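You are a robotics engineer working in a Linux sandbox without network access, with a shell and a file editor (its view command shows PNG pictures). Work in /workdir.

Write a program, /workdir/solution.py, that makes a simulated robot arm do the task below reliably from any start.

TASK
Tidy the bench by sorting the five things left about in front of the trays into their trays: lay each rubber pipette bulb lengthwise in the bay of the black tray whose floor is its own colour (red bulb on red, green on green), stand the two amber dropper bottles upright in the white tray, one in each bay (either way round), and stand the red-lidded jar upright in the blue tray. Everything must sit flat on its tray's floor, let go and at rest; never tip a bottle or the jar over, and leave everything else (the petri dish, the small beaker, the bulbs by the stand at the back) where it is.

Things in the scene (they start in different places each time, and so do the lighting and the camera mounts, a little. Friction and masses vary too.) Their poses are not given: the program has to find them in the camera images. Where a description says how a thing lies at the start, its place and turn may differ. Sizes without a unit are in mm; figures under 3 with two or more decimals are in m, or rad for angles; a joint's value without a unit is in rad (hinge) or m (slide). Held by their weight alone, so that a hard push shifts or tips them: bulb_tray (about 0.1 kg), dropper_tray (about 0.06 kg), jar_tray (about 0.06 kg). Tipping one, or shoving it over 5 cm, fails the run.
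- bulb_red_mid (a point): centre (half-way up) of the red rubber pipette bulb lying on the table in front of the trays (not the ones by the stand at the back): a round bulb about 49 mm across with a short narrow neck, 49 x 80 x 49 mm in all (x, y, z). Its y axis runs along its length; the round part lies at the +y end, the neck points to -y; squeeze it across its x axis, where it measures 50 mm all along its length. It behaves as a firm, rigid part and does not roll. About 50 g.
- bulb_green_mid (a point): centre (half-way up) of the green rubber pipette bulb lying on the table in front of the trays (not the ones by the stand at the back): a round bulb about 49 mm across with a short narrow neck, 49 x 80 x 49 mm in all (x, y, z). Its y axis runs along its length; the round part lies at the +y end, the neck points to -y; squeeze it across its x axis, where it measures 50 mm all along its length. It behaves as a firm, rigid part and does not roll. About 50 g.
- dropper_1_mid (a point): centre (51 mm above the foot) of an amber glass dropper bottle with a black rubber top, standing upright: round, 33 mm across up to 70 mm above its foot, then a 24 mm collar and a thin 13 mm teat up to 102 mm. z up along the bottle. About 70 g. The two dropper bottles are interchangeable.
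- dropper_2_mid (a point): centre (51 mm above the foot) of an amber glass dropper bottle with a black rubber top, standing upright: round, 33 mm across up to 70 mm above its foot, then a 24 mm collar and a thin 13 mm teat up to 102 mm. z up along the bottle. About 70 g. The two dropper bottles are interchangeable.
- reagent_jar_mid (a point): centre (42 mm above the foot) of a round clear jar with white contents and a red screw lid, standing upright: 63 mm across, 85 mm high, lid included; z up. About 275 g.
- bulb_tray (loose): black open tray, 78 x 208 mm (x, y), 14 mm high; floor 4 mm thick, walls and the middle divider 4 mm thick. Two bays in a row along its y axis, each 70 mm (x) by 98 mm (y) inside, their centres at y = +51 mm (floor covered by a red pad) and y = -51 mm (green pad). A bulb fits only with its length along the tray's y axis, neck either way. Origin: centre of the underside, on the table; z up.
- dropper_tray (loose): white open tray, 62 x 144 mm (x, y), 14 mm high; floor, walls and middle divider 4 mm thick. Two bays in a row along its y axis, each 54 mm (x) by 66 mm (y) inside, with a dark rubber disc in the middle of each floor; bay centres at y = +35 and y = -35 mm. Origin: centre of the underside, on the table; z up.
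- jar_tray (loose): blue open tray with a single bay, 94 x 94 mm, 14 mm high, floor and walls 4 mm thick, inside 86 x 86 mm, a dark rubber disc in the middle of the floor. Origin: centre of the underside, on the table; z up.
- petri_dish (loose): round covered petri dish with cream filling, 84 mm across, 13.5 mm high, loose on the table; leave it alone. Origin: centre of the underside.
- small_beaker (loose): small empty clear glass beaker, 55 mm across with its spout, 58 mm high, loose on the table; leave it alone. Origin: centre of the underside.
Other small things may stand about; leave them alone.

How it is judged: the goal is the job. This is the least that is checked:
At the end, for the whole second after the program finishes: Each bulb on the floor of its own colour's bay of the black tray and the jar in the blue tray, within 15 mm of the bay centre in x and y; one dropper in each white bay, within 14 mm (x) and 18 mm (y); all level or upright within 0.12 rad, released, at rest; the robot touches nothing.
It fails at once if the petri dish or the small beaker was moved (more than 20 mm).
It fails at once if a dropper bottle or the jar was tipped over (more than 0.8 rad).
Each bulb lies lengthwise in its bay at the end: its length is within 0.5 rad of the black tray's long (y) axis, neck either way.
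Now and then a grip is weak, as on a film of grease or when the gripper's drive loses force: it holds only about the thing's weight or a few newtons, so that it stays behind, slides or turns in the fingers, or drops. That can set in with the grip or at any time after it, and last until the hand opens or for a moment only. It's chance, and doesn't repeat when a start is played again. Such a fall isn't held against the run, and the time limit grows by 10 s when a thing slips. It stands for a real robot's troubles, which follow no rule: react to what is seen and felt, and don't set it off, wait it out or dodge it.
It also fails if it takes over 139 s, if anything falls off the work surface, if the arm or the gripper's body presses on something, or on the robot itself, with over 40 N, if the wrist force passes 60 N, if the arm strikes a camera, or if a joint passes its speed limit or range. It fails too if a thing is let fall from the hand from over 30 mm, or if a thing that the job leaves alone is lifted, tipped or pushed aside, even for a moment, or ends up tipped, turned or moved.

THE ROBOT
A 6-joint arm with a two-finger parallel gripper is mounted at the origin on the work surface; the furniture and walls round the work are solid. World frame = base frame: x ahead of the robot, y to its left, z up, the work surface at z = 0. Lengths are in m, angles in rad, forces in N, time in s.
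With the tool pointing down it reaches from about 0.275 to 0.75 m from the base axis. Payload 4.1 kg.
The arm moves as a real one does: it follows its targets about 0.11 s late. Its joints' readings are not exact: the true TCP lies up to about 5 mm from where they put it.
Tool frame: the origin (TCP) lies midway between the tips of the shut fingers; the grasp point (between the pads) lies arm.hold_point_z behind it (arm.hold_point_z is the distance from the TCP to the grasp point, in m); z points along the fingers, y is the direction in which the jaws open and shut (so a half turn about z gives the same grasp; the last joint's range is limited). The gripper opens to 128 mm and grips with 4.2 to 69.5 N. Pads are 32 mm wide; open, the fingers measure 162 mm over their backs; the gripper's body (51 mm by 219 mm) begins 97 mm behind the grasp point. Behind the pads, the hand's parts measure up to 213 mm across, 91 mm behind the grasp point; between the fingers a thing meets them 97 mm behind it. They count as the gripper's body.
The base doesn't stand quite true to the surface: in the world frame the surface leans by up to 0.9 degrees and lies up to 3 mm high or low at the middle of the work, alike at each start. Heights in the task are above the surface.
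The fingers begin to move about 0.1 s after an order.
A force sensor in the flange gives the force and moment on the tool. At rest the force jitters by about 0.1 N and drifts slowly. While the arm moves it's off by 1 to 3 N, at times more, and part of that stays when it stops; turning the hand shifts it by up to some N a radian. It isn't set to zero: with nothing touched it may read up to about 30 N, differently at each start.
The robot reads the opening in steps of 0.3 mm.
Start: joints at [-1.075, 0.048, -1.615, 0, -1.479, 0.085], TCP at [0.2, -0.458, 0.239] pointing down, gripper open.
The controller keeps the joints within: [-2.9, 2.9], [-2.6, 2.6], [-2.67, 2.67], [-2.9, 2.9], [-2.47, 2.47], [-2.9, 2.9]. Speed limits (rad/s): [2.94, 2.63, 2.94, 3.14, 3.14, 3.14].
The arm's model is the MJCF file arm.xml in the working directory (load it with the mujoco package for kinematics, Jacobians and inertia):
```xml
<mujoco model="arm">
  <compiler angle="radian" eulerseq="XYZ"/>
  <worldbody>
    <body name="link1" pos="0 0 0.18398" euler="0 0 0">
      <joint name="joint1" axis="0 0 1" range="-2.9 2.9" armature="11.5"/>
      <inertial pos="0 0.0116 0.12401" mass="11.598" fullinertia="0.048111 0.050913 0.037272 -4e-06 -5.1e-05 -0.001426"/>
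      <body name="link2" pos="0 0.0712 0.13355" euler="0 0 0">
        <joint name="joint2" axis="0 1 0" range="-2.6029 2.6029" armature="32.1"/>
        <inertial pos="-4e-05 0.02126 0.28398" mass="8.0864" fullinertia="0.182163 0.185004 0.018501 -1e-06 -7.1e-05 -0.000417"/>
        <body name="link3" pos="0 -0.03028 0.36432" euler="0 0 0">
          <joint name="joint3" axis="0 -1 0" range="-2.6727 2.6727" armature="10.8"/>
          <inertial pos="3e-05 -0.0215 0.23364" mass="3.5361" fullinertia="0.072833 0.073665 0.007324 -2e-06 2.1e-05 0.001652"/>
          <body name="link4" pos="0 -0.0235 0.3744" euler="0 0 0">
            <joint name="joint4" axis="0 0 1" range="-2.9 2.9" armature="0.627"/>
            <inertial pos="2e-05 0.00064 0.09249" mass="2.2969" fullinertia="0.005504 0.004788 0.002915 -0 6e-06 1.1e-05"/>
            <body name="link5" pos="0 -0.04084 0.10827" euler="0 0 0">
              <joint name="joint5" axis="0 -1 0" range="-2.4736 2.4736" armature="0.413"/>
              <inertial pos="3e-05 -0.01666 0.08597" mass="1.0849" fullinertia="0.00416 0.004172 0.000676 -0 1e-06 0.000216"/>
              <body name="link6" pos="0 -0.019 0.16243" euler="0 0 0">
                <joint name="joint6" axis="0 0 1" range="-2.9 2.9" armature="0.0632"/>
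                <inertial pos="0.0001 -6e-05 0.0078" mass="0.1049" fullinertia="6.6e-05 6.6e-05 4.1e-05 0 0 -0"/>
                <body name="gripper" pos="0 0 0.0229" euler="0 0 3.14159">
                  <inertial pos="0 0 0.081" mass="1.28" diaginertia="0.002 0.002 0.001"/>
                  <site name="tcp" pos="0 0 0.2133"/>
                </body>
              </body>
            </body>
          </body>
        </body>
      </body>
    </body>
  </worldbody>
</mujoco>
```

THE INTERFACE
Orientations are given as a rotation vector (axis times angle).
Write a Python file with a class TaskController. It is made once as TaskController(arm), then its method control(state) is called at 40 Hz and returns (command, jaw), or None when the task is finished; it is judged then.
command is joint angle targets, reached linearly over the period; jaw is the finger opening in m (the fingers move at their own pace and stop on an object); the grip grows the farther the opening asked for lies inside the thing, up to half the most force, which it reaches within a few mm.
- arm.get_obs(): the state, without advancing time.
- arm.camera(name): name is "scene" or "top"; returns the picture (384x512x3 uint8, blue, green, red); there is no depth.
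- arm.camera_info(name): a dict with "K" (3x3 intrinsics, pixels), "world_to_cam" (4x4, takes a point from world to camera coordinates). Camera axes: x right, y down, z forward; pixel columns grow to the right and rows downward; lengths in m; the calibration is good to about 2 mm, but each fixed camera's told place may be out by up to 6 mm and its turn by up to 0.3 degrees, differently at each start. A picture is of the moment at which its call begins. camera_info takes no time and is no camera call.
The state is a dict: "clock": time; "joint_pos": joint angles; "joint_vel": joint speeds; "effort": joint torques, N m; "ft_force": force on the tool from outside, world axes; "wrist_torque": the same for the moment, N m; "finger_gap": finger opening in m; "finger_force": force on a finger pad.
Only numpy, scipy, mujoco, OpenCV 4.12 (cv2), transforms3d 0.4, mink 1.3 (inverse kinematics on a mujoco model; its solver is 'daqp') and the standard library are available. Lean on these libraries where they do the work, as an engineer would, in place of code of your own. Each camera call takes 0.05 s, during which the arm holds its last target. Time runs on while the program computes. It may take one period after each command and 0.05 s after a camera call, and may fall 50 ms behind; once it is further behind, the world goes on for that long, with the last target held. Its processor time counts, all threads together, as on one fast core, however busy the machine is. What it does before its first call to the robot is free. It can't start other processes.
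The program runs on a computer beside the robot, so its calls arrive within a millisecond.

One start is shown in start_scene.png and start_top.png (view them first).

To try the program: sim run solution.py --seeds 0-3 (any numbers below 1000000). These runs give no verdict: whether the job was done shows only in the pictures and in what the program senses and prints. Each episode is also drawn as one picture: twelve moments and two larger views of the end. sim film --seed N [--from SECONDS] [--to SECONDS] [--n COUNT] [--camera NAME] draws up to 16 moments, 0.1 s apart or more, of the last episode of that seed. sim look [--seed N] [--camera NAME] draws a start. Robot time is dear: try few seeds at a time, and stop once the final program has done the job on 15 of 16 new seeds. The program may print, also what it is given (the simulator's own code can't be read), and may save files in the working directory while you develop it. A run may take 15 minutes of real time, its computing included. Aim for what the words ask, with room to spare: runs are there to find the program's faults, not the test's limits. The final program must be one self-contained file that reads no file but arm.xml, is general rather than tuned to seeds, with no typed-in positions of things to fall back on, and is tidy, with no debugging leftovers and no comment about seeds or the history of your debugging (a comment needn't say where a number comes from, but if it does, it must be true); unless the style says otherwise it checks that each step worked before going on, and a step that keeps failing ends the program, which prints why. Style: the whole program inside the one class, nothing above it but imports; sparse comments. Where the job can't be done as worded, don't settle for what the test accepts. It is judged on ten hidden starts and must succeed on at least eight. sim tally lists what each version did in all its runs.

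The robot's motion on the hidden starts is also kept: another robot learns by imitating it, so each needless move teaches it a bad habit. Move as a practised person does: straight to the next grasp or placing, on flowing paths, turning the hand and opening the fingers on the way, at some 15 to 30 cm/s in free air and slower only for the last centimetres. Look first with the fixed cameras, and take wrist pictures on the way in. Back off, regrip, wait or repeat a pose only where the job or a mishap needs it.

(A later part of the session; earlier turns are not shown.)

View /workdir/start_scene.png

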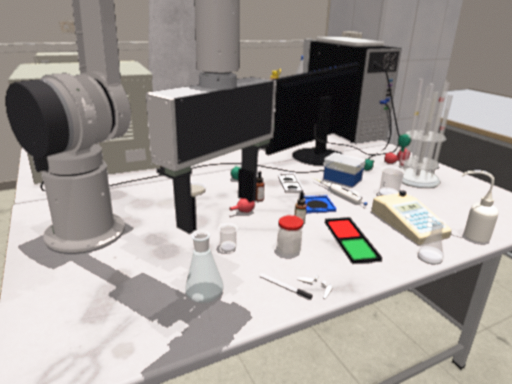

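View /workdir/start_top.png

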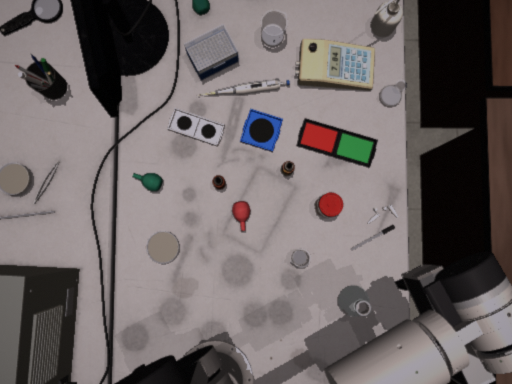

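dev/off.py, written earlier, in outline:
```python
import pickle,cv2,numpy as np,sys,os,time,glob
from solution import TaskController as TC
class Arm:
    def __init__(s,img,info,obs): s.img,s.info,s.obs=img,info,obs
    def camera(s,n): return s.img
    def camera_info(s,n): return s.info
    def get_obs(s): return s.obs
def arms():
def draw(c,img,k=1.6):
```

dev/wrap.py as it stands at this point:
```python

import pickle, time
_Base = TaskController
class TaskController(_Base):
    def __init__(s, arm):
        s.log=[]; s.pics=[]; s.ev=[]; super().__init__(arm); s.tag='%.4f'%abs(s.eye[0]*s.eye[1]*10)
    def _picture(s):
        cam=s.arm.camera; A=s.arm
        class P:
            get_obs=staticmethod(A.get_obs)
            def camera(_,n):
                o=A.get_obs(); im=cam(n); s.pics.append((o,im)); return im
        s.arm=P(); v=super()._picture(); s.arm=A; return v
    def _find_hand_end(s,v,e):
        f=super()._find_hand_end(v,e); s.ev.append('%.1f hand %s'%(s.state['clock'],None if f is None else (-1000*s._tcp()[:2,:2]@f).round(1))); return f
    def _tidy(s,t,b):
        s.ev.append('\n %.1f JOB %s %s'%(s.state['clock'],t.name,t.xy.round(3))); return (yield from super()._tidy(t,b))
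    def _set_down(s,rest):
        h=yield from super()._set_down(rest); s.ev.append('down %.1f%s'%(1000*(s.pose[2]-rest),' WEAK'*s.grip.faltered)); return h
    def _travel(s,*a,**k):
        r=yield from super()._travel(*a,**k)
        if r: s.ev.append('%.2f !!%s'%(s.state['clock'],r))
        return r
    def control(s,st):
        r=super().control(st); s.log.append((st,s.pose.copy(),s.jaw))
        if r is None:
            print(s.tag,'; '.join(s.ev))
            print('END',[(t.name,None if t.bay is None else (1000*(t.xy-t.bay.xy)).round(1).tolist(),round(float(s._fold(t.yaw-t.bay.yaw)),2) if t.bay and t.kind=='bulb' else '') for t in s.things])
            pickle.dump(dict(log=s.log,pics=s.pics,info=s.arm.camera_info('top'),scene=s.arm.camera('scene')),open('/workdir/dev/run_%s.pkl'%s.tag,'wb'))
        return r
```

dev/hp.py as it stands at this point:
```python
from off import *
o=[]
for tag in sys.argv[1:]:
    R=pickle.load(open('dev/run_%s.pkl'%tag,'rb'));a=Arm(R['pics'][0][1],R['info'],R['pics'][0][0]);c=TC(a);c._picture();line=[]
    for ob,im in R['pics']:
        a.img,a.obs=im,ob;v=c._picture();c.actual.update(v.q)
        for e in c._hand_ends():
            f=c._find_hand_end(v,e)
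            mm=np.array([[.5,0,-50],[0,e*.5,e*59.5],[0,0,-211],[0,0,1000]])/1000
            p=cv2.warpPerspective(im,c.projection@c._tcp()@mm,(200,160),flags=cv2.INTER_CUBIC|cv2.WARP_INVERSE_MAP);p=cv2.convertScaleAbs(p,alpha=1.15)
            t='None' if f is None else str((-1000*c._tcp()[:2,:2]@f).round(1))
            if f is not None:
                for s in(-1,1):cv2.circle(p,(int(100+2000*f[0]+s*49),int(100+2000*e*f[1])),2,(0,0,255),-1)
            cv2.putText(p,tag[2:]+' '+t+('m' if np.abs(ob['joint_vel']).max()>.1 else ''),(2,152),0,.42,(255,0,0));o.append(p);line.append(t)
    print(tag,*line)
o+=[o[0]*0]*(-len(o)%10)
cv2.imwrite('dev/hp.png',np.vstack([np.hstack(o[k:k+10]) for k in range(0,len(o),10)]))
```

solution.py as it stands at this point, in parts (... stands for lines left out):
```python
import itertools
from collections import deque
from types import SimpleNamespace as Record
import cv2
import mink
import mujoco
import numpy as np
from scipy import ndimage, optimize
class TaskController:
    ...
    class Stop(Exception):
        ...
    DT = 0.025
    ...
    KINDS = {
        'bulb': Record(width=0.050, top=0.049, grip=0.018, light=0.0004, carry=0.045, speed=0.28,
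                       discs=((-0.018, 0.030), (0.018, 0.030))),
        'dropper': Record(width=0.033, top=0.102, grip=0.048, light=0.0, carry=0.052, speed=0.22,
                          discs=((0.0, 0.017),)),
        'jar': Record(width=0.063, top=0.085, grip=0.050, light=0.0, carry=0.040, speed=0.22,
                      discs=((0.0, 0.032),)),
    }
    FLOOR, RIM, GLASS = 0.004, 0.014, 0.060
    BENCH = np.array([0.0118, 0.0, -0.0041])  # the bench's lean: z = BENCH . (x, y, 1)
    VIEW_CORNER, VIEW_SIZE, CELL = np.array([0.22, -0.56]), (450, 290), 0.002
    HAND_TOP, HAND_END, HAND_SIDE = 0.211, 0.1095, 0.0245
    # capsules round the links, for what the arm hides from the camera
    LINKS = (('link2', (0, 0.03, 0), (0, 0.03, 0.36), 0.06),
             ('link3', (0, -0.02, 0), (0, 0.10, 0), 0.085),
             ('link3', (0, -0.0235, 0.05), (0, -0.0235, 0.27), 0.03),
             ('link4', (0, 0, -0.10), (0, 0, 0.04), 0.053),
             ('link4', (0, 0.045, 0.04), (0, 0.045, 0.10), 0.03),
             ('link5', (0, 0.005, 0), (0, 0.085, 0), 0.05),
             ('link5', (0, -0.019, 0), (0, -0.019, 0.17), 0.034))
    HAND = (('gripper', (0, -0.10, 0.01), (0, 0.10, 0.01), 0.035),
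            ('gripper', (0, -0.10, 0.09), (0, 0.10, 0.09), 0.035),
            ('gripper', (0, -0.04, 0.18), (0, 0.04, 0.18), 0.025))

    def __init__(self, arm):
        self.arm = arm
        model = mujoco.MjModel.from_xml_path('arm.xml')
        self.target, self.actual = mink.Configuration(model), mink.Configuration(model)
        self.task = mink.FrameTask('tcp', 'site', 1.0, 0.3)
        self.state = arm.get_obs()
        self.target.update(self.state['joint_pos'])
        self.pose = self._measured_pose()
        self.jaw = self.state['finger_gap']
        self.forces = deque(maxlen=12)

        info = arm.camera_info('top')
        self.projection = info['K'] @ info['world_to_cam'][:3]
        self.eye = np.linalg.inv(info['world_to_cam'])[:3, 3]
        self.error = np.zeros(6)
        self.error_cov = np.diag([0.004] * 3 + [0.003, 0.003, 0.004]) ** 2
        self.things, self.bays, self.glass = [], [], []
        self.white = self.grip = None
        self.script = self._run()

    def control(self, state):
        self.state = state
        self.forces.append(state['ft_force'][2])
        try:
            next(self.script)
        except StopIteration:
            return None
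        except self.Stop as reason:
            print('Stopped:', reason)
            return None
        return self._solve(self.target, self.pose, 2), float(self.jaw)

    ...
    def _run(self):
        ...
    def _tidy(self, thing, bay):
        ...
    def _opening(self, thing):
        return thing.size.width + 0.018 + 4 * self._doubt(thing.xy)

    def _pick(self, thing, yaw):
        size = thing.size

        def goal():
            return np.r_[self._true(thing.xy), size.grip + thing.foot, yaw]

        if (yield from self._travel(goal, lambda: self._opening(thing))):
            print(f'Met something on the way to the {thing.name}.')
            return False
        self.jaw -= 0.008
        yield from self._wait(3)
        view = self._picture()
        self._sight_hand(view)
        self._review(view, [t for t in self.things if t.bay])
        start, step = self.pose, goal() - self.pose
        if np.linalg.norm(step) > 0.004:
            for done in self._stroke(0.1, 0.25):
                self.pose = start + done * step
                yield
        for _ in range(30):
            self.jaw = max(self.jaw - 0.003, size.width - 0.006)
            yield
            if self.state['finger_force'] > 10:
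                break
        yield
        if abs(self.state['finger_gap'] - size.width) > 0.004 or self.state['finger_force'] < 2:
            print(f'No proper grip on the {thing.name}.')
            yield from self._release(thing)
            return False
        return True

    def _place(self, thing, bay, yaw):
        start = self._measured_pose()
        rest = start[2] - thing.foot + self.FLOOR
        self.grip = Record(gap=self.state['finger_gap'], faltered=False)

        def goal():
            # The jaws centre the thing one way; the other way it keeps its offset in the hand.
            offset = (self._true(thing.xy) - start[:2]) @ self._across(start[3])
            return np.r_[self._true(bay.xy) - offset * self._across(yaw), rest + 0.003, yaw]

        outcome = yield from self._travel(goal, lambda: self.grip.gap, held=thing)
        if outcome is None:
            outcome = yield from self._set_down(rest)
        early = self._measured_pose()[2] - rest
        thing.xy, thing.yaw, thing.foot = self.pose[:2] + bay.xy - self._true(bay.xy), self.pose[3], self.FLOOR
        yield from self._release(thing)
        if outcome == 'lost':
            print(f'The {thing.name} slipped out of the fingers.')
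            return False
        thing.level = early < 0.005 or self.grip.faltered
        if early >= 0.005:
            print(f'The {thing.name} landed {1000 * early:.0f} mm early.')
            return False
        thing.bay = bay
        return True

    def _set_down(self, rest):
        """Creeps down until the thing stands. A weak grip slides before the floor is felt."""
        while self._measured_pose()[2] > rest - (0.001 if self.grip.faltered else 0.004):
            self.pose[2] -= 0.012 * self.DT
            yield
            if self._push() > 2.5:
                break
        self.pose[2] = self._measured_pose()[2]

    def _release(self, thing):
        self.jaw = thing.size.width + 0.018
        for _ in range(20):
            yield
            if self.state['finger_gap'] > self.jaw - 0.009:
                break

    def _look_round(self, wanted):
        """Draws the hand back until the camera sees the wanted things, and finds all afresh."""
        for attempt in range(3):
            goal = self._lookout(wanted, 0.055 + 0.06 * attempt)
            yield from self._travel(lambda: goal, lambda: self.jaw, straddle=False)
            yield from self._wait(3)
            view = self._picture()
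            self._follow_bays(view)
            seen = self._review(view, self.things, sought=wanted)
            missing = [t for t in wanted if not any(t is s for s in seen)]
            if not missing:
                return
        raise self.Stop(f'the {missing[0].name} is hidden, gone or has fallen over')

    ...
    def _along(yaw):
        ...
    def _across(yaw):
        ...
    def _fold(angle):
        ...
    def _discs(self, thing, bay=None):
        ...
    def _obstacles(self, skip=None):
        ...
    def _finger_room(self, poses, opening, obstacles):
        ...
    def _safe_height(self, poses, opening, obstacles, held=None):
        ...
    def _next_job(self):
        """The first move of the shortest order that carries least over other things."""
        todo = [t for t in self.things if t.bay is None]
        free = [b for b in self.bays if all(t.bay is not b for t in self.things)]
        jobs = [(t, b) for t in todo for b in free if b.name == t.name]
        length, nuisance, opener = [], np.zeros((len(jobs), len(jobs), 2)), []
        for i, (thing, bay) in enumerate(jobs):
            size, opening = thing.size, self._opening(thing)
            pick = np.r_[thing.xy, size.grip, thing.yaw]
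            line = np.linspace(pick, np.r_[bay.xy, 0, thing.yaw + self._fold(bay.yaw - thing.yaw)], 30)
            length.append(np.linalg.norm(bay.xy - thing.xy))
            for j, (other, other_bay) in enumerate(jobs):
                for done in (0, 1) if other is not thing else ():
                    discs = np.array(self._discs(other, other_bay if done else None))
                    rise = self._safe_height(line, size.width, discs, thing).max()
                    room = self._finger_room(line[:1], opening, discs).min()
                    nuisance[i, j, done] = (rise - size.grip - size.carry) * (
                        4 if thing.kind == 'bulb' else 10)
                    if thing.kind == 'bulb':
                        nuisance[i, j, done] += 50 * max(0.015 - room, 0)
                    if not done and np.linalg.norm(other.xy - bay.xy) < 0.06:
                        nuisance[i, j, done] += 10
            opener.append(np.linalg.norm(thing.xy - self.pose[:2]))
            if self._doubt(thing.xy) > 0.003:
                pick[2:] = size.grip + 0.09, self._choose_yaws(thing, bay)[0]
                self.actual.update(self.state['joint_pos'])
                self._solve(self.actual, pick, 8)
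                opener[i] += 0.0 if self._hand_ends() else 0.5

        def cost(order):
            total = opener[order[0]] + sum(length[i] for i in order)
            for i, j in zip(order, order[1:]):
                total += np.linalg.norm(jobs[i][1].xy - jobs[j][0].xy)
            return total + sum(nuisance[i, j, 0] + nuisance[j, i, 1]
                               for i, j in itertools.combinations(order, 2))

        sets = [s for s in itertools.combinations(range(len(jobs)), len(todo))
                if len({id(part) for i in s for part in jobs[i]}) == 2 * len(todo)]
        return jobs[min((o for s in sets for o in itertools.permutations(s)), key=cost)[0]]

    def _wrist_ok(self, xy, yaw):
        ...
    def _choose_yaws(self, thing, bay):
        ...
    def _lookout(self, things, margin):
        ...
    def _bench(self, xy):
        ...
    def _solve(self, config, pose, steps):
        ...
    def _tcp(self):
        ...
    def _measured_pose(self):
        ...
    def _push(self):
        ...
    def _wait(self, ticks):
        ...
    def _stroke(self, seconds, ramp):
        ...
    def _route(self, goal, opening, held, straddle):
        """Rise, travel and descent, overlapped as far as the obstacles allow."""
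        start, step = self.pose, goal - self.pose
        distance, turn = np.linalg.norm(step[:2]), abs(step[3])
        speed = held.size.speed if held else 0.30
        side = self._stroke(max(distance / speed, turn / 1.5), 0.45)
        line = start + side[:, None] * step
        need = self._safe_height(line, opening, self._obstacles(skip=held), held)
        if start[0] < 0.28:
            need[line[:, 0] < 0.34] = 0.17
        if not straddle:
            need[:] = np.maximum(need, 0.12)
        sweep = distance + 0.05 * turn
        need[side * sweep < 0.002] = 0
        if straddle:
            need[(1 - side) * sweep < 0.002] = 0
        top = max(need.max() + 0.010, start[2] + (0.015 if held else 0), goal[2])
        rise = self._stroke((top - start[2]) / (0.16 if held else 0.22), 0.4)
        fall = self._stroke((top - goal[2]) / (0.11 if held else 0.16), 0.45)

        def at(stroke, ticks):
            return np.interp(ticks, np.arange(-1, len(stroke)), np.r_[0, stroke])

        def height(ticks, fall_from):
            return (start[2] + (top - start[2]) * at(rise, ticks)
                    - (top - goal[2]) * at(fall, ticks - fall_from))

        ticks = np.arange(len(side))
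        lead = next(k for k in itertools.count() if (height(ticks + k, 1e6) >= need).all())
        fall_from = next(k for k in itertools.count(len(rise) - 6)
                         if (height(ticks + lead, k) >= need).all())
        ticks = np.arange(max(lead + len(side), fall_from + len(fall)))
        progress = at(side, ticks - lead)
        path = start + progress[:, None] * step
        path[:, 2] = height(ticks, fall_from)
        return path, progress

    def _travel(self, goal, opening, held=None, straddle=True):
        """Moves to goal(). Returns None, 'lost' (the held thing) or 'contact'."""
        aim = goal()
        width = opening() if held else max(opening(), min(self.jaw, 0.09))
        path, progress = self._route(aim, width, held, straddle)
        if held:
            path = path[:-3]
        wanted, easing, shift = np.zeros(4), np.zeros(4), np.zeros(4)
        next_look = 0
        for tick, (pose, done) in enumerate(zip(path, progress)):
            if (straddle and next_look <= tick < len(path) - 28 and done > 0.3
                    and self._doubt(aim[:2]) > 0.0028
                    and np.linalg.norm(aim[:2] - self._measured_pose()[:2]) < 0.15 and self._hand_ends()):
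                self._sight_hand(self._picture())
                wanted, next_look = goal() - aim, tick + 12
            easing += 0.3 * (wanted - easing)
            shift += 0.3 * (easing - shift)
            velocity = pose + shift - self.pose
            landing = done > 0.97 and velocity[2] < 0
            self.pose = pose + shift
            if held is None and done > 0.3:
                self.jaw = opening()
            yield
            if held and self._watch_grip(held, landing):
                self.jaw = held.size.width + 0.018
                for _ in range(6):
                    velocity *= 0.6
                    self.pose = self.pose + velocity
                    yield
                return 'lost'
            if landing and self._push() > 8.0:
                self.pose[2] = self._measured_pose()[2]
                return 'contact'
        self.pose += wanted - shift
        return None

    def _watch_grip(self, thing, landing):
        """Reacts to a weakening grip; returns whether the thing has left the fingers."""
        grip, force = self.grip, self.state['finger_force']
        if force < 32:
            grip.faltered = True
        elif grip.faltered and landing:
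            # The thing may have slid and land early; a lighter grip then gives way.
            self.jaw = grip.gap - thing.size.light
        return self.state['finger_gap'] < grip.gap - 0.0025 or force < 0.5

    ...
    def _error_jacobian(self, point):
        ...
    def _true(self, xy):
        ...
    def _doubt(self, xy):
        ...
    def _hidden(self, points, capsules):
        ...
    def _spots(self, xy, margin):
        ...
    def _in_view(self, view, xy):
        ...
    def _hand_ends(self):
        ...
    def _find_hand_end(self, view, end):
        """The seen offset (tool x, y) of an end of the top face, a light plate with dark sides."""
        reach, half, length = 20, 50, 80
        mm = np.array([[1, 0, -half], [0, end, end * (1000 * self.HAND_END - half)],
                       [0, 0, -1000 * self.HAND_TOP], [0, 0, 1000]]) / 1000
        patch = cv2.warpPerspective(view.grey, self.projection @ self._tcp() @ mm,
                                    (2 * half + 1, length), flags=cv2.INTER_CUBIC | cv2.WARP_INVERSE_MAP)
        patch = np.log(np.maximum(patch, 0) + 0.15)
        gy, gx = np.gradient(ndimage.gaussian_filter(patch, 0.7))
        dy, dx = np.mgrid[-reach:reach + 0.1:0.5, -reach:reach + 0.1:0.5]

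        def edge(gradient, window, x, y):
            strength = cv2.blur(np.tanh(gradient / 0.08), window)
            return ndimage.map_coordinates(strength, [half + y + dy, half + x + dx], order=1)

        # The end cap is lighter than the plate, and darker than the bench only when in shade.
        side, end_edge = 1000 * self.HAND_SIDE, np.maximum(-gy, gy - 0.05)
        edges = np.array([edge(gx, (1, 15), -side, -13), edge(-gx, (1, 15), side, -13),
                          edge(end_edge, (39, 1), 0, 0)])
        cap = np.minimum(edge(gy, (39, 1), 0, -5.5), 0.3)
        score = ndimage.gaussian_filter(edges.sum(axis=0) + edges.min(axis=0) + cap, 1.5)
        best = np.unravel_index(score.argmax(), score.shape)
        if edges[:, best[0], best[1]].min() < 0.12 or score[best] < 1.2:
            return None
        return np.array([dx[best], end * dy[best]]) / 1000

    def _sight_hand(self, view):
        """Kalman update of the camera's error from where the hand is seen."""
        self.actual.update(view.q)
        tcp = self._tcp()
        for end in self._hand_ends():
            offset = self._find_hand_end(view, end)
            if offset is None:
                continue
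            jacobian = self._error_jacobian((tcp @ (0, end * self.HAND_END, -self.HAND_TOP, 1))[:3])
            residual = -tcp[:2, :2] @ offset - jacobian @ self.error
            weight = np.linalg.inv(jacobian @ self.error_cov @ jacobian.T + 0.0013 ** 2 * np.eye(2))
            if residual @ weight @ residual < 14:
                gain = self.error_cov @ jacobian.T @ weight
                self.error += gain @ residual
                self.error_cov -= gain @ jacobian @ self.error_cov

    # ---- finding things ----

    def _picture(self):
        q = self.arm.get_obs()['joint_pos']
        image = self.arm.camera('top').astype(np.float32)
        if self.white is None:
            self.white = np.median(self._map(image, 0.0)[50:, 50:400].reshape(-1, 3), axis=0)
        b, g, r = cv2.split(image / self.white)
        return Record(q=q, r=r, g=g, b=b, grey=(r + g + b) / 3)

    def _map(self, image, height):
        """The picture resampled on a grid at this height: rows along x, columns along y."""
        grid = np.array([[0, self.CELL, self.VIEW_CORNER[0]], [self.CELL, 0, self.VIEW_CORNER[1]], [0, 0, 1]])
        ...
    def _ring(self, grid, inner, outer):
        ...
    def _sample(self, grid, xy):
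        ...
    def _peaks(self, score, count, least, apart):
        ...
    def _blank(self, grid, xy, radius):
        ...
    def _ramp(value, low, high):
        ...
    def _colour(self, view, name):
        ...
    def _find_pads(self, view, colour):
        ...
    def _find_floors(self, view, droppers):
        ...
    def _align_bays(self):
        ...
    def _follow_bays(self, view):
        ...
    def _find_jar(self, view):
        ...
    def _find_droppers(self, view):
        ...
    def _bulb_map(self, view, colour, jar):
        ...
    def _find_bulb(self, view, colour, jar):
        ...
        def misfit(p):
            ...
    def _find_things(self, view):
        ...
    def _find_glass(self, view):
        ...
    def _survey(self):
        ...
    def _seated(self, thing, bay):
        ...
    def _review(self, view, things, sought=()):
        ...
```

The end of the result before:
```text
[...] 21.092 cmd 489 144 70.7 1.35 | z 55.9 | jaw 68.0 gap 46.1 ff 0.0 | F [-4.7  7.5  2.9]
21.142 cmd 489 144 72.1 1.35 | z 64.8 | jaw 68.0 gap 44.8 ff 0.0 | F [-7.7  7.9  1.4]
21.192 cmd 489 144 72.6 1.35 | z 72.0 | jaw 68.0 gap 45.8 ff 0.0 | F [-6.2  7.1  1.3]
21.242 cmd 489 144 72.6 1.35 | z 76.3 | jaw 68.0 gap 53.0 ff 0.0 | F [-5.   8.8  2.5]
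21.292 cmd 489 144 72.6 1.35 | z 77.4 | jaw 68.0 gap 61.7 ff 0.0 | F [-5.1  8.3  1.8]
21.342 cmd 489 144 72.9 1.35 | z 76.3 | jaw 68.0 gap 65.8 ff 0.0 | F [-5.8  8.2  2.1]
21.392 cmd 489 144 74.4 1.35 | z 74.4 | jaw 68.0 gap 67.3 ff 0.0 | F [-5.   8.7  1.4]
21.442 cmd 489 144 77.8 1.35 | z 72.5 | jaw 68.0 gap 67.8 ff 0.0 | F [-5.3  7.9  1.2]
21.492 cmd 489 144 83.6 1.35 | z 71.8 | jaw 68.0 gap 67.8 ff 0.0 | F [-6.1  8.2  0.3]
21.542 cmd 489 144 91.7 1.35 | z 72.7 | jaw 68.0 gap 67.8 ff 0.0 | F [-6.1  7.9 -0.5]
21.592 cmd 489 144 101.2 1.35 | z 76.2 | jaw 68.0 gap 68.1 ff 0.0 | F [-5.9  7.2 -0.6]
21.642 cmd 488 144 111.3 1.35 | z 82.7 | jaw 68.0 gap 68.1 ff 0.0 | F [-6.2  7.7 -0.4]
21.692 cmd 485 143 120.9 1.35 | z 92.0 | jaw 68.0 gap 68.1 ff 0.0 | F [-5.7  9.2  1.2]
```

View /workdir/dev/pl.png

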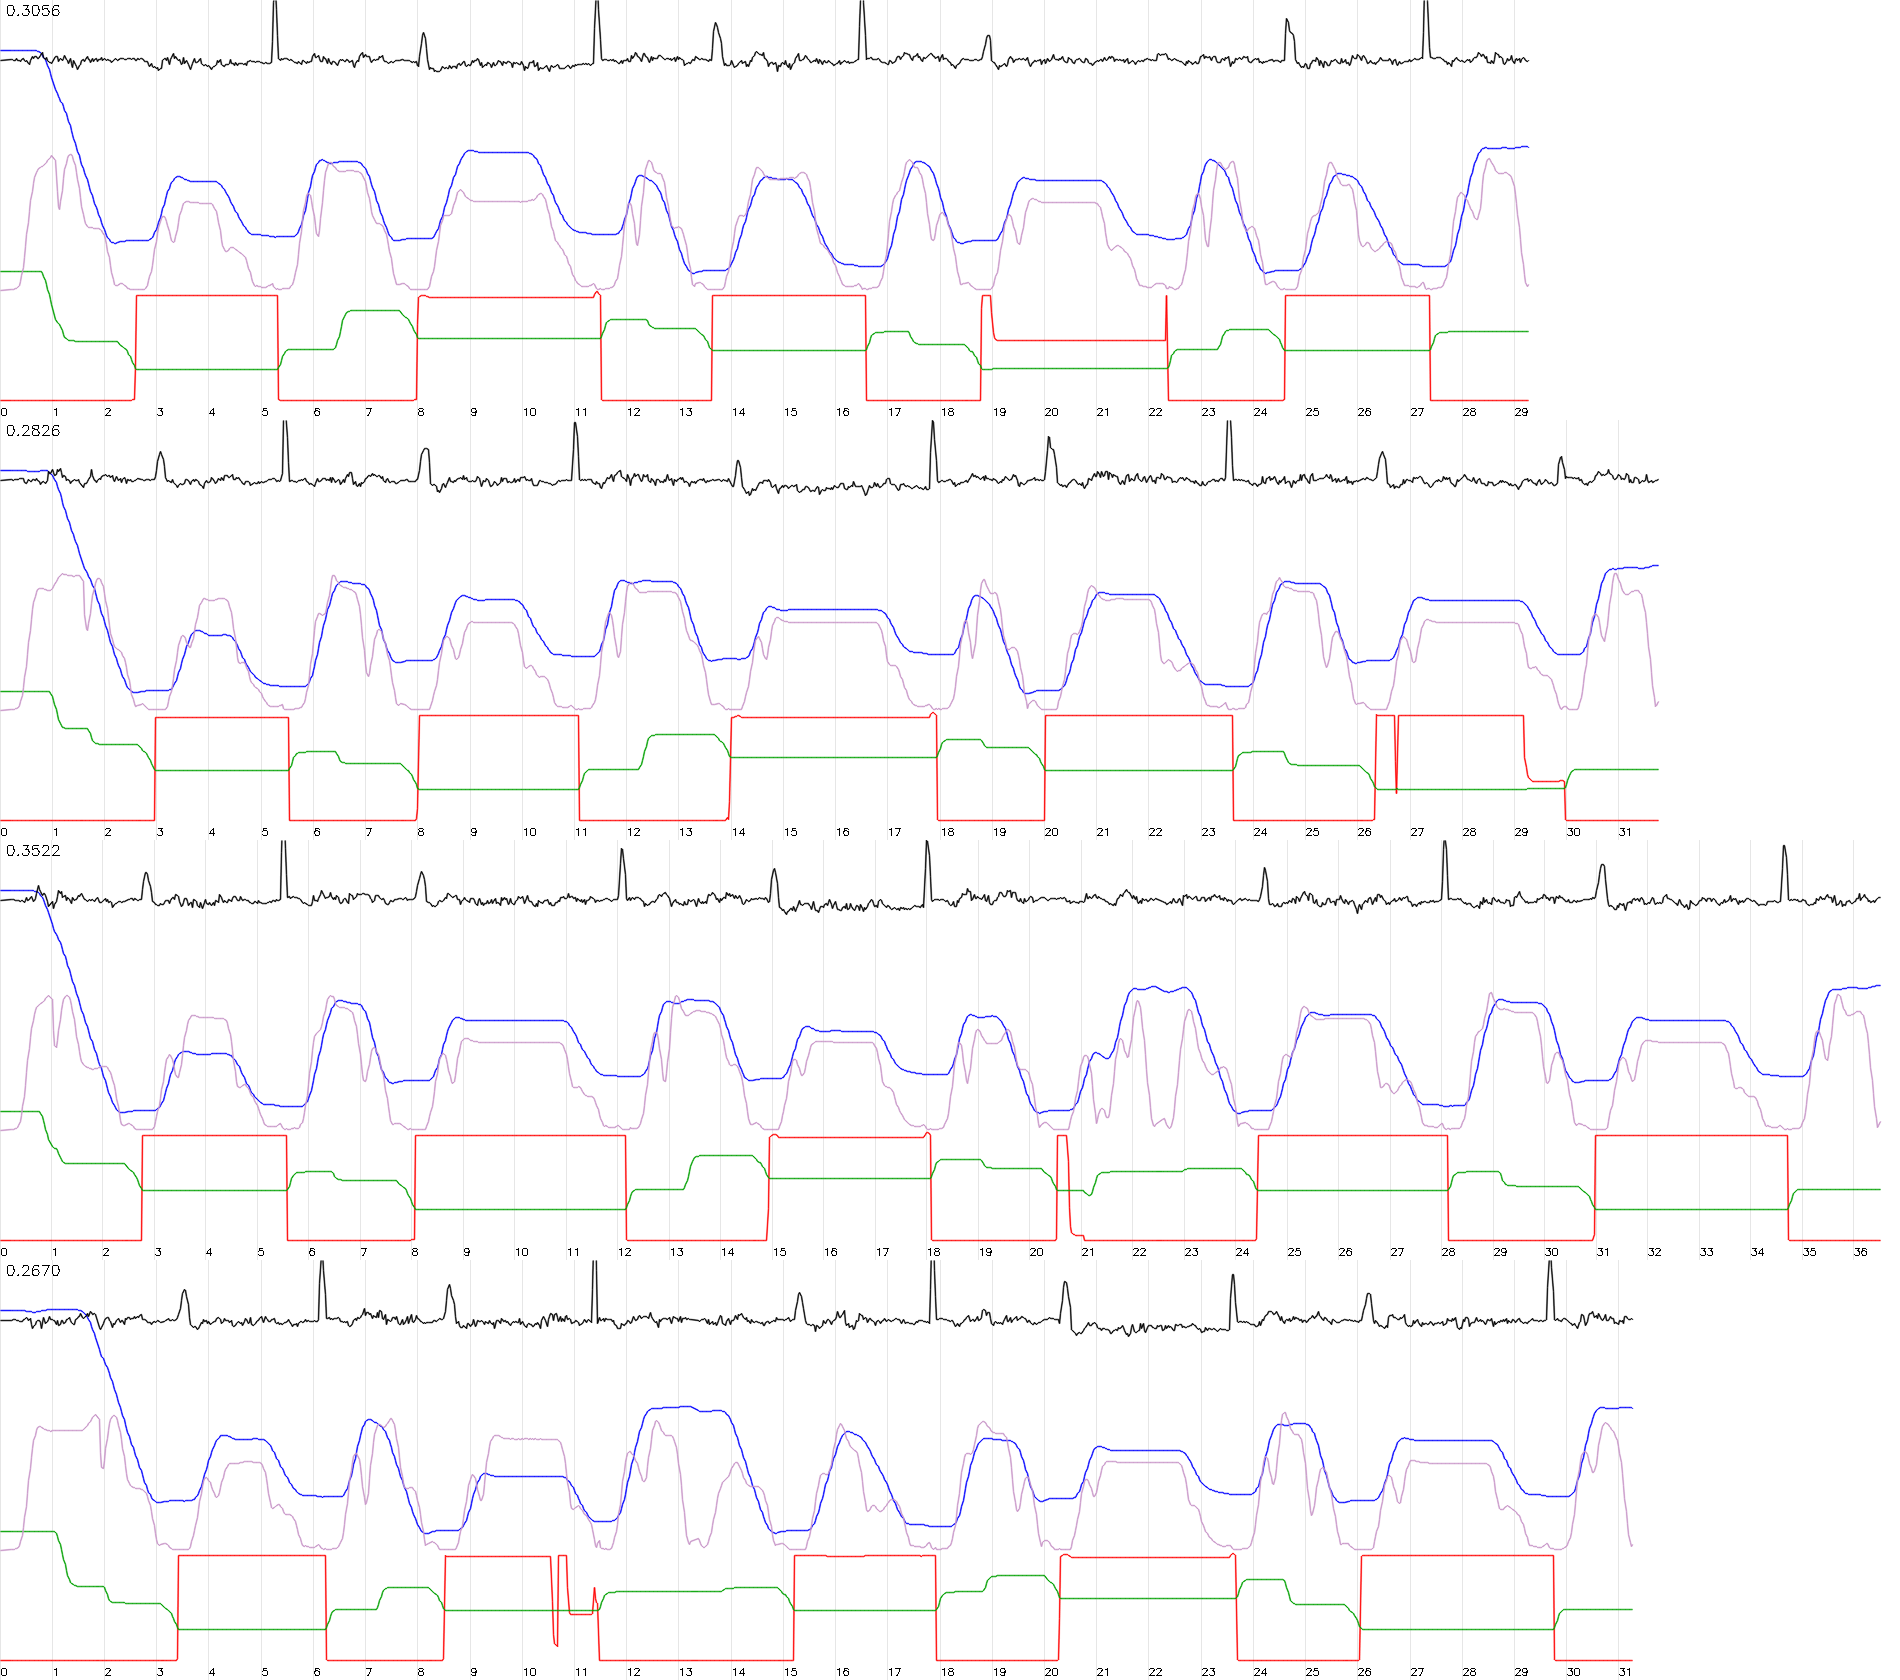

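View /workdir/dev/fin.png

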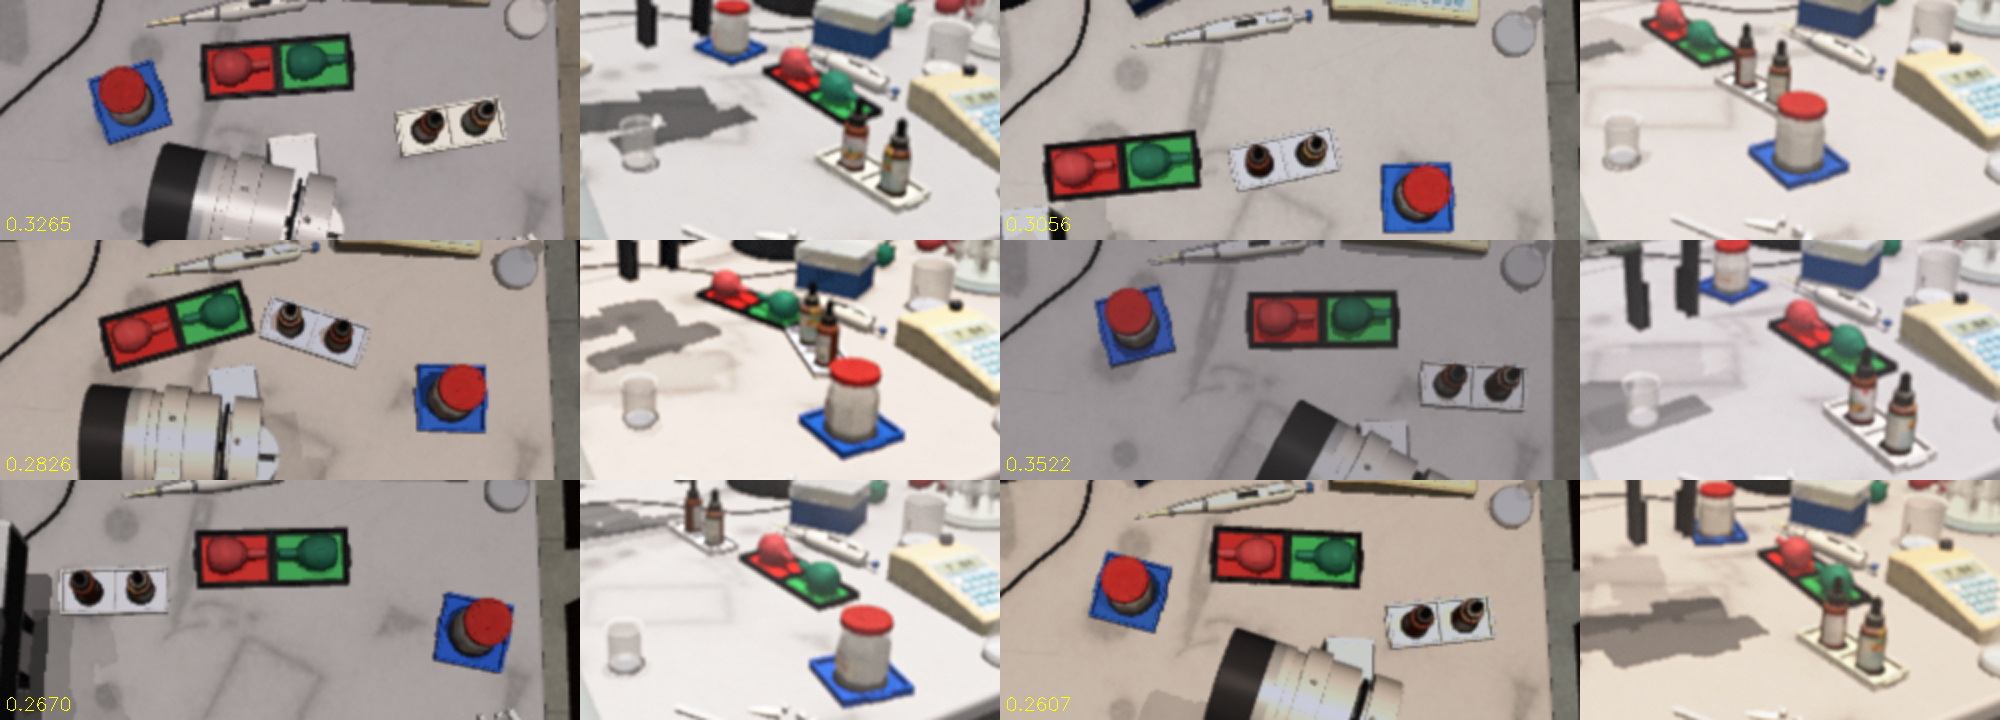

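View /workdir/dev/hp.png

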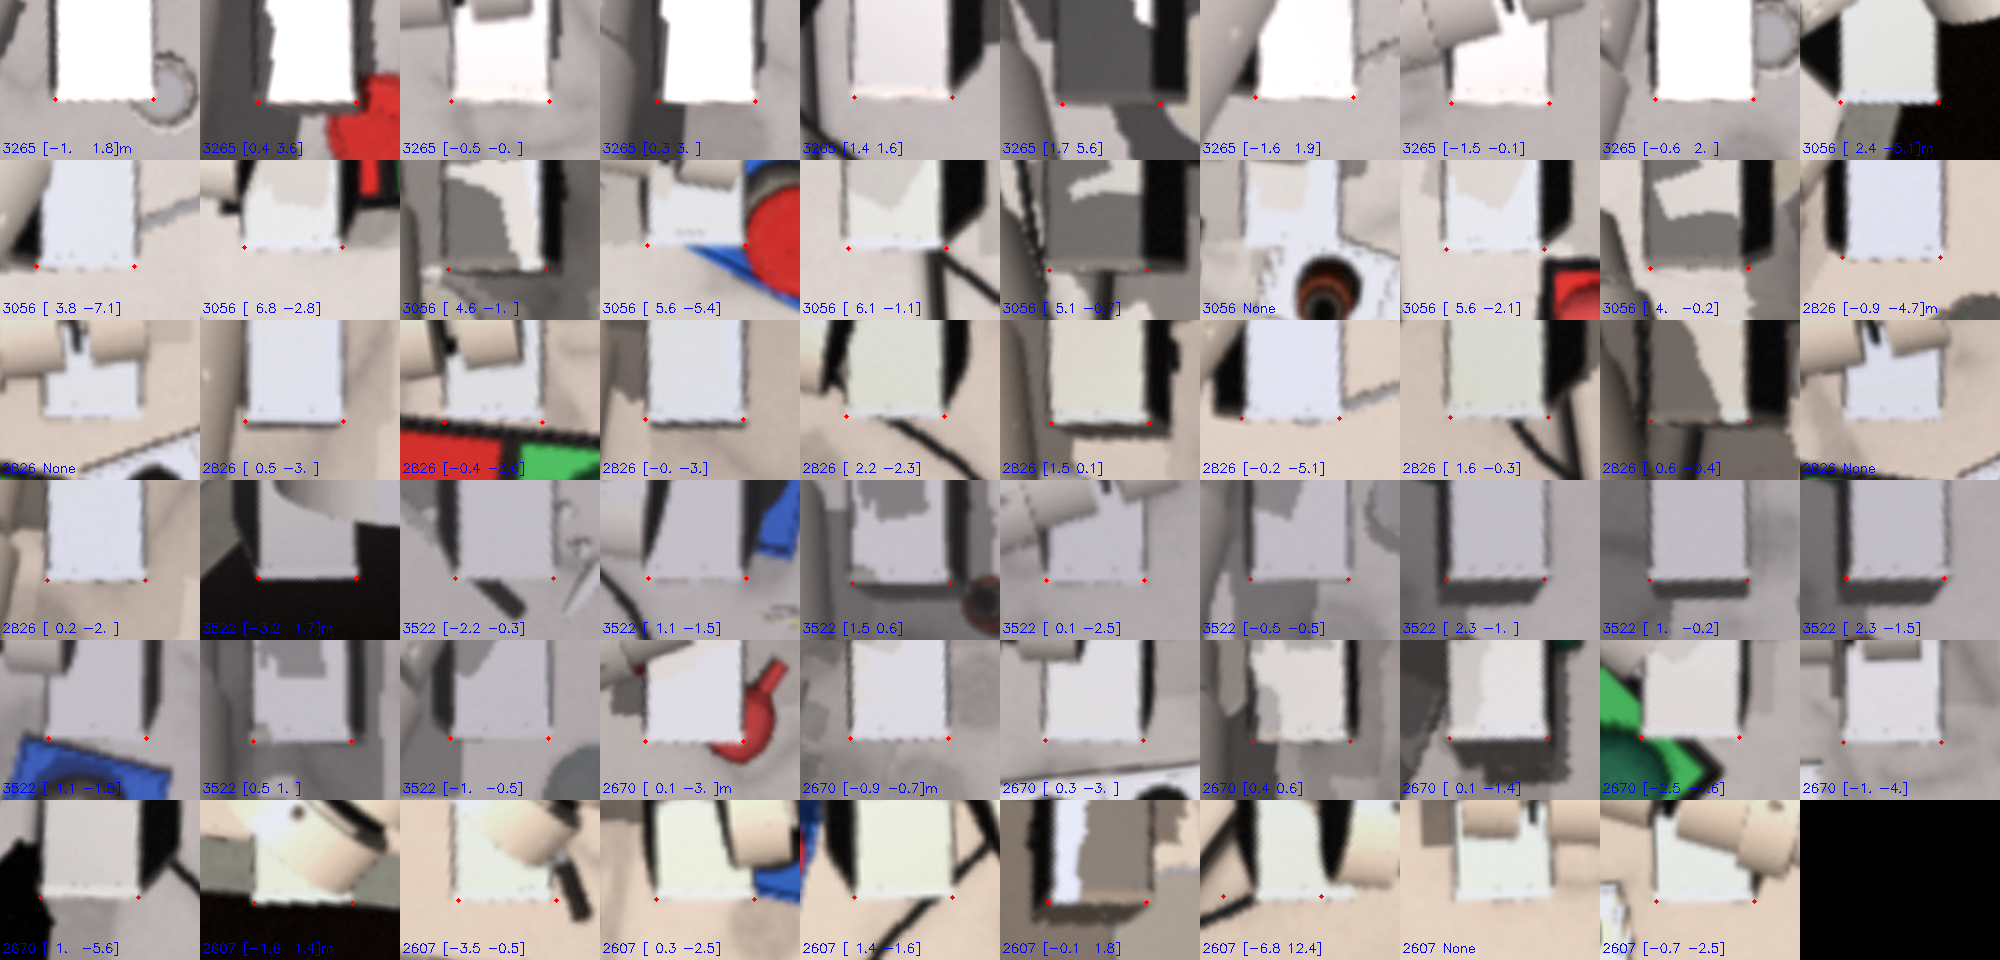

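```bash
cd /workdir; python - <<'E'
s=open('solution.py').read()
def between(a,b,new):
    global s
    i=s.index(a);j=s.index(b,i) if b else len(s);s=s[:i]+new+s[j:]
def rep(a,b):
    global s
    assert s.count(a)==1,a;s=s.replace(a,b)
rep('''        self.error = np.zeros(6)
        self.error_cov = np.diag([0.004] * 3 + [0.003, 0.003, 0.004]) ** 2
''','''        self.error, self.error_cov, self.sightings = np.zeros(6), self.ERROR_PRIOR, []
''')
rep("    # capsules round","    ERROR_PRIOR = np.diag([0.004, 0.004, 0.006, 0.003, 0.003, 0.008]) ** 2\n    # capsules round")
rep("             ('link5', (0, -0.019, 0), (0","             ('link5', (-0.03, -0.025, 0), (0.03, -0.025, 0), 0.025),\n             ('link5', (0, -0.019, 0), (0")
rep('''            return None
        return np.array([dx[best], end * dy[best]]) / 1000''','''            return None, 0.0
        return np.array([dx[best], end * dy[best]]) / 1000, score[best]''')
rep('"""The seen offset (tool x, y) of an end of the top face, a light plate with dark sides."""','"""The seen offset (tool x, y) of an end of the top face, and how well it matches."""')
rep("# The end cap is lighter than the plate, and darker than the bench only when in shade.","# A light plate with dark sides; its lighter end cap is darker than the bench only in shade.")
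between("    def _sight_hand(","    # ---- finding",'''    def _sight_hand(self, view):
        """Estimates the camera's error from the best set of sightings that agree."""
        self.actual.update(view.q)
        tcp = self._tcp()
        for end in self._hand_ends():
            offset, score = self._find_hand_end(view, end)
            if offset is not None:
                point = tcp @ (0, end * self.HAND_END, -self.HAND_TOP, 1)
                self.sightings.append((self._error_jacobian(point[:3]), -tcp[:2, :2] @ offset, score))
        best = 0.0
        for first in range(len(self.sightings)):
            error, cov, support = np.zeros(6), self.ERROR_PRIOR, 0.0
            for jacobian, shift, score in self.sightings[first:] + self.sightings[:first]:
                residual = shift - jacobian @ error
                weight = np.linalg.inv(jacobian @ cov @ jacobian.T + 0.0013 ** 2 * np.eye(2))
                surprise = residual @ weight @ residual
                if surprise < 11:
                    gain = cov @ jacobian.T @ weight
                    error, cov = error + gain @ residual, cov - gain @ jacobian @ cov
                    support += score - 0.1 * surprise
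            if support > best:
                best, self.error, self.error_cov = support, error, cov

''')
rep("0.018 + 4 * self._doubt(thing.xy)","0.018 + 4 * min(self._doubt(thing.xy), 0.005)")
rep("self._doubt(aim[:2]) > 0.0028","self._doubt(aim[:2]) > 0.0035")
rep("if self._doubt(thing.xy) > 0.003:","if not self.sightings:")
between("        for _ in range(30):","    def _place(",'''        firm = yield from self._close(thing)
        if not firm and abs(self.state['finger_gap'] - size.width) < 0.004:
            print(f'The grip on the {thing.name} feels weak; taking hold again.')
            yield from self._release(thing)
            yield from self._close(thing)
        if abs(self.state['finger_gap'] - size.width) > 0.004:
            print(f'The fingers did not close on the {thing.name}.')
            yield from self._release(thing)
            return False
        return True

    def _close(self, thing):
        """Returns whether the grip came up to full force."""
        shut = thing.size.width - 0.006
        for _ in range(int((self.jaw - shut) / 0.003) + 12):
            self.jaw = max(self.jaw - 0.003, shut)
            yield
            if self.state['finger_force'] > self.FIRM:
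                yield
                return True
        return False

''')
rep("    BENCH = np","    FIRM = 32.0  # N; a full grip reads a little more\n    BENCH = np")
rep("rest + 0.003, yaw]","rest + 0.002, yaw]")
between("    def _set_down(","    def _release(",'''    def _set_down(self, rest):
        """Creeps down until the thing stands. A weak grip slides before the floor is felt."""
        while self._measured_pose()[2] > rest - (0.001 if self.grip.faltered else 0.004):
            self.pose[2] -= (0.025 if self.pose[2] > rest + 0.003 else 0.009) * self.DT
            yield
            if self._push() > (4.0 if self.pose[2] > rest + 0.003 else 2.5):
                break
        self.pose[2] = self._measured_pose()[2]

''')
rep('''                return 'contact'
''','''                return 'contact'
            if held and self.grip.faltered and done > 0.9999 and (
                    self.pose[2] - aim[2] < 0.6 * (held.size.top - held.size.grip)):
                break
''')
rep('''        grip, force = self.grip, self.state['finger_force']
        if force < 32:''','''        grip = self.grip
        if self.state['finger_force'] < self.FIRM:''')
rep("grip.gap - 0.0025 or force < 0.5","grip.gap - 0.0025")
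rep("need.max() + 0.010,","need.max() + (0.012 if held else 0.018),")
rep("goal = self._lookout(wanted, 0.055 + 0.06 * attempt)","goal = self._lookout(wanted, (0.055 if wanted[0].bay else 0.085) + 0.06 * attempt)")
open('solution.py','w').write(s)
w=open('dev/wrap.py').read()
w=w.replace("f=super()._find_hand_end(v,e);","f,sc=super()._find_hand_end(v,e);").replace("round(1))); return f","round(1))); return f,sc")
open('dev/wrap.py','w').write(w)
w=open('dev/hp.py').read().replace("f=c._find_hand_end(v,e)","f,sc=c._find_hand_end(v,e)").replace("line.append(t)","line.append(t+'%.1f'%sc)");open('dev/hp.py','w').write(w)
w=open('dev/off.py').read().replace("f=c._find_hand_end(v,e)","f,sc=c._find_hand_end(v,e)");open('dev/off.py','w').write(w)
E
python dev/hp.py 0.2607 0.2826 0.3109
cat > dev/m2.py <<'E'
from off import *
class T(TC):
    def _peaks(s,score,count,least,apart):
        n=sys._getframe(1).f_code.co_name
        if s.on and apart>.02:
            f=TC._peaks(s,score,count+1,-9,apart); print(n[6:9],[round(float(s._sample(score,x)[0]),2) for x in f],f[-1].round(2) if count==2 else '',end=' ')
        return TC._peaks(s,score,count,least,apart)
for f in sorted(glob.glob('dev/run_*')):
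    R=pickle.load(open(f,'rb'));a=Arm(R['pics'][0][1],R['info'],R['pics'][0][0]);c=T(a);c.on=0;c._survey();c.on=1
    a.obs,a.img=R['pics'][-1];c._find_things(c._picture());print()
E
python dev/m2.py
```

```text
0.2607 [ 1.4 -1.6]3.0 [-0.1  1.8]3.3 None0.0 [-0.7 -2.5]1.6
0.2826 [-0.9 -4.7]2.5 None0.0 [ 0.5 -3. ]3.0 [-0.4 -3.6]1.3 [-0. -3.]2.3 [1.5 0.1]3.9 [-0.2 -5.1]2.6 [ 1.6 -0.3]2.9 [ 0.6 -0.4]3.7 None0.0 [ 0.2 -2. ]1.4
0.3109 [-5.6  0.5]4.2 [-4.6 -3.6]2.6 None0.0 None0.0 None0.0 [-4.1 -4.4]3.4 [-2.3 -2.2]2.4 None0.0 None0.0
jar [0.96, 0.57]  dro [0.68, 0.68, 0.32] [ 0.22 -0.53] bul [0.79, 0.3]  bul [0.84, 0.08]  
jar [0.96, 0.59]  dro [0.59, 0.57, 0.34] [ 0.65 -0.56] bul [0.81, 0.34]  bul [0.8, 0.08]  
jar [0.95, 0.59]  dro [0.7, 0.66, 0.32] [0.73 0.27] bul [0.83, 0.33]  bul [0.84, 0.1]  
jar [0.96, 0.58]  dro [0.65, 0.61, 0.33] [0.78 0.28] bul [0.81, 0.23]  bul [0.84, 0.09]  
jar [0.96, 0.57]  dro [0.75, 0.58, 0.32] [0.78 0.27] bul [0.78, 0.24]  bul [0.81, 0.11]  
jar [0.96, 0.58]  dro [0.83, 0.69, 0.32] [0.75 0.3 ] bul [0.79, 0.29]  bul [0.86, 0.08]  
jar [0.95, 0.57]  dro [0.89, 0.78, 0.33] [0.8  0.25] bul [0.83, 0.23]  bul [0.83, 0.08]  
jar [0.97, 0.58]  dro [0.7, 0.69, 0.32] [0.7  0.27] bul [0.79, 0.21]  bul [0.85, 0.09]  
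jar [0.95, 0.6]  dro [0.76, 0.62, 0.31] [0.79 0.3 ] bul [0.73, 0.13]  bul [0.89, 0.07]
```

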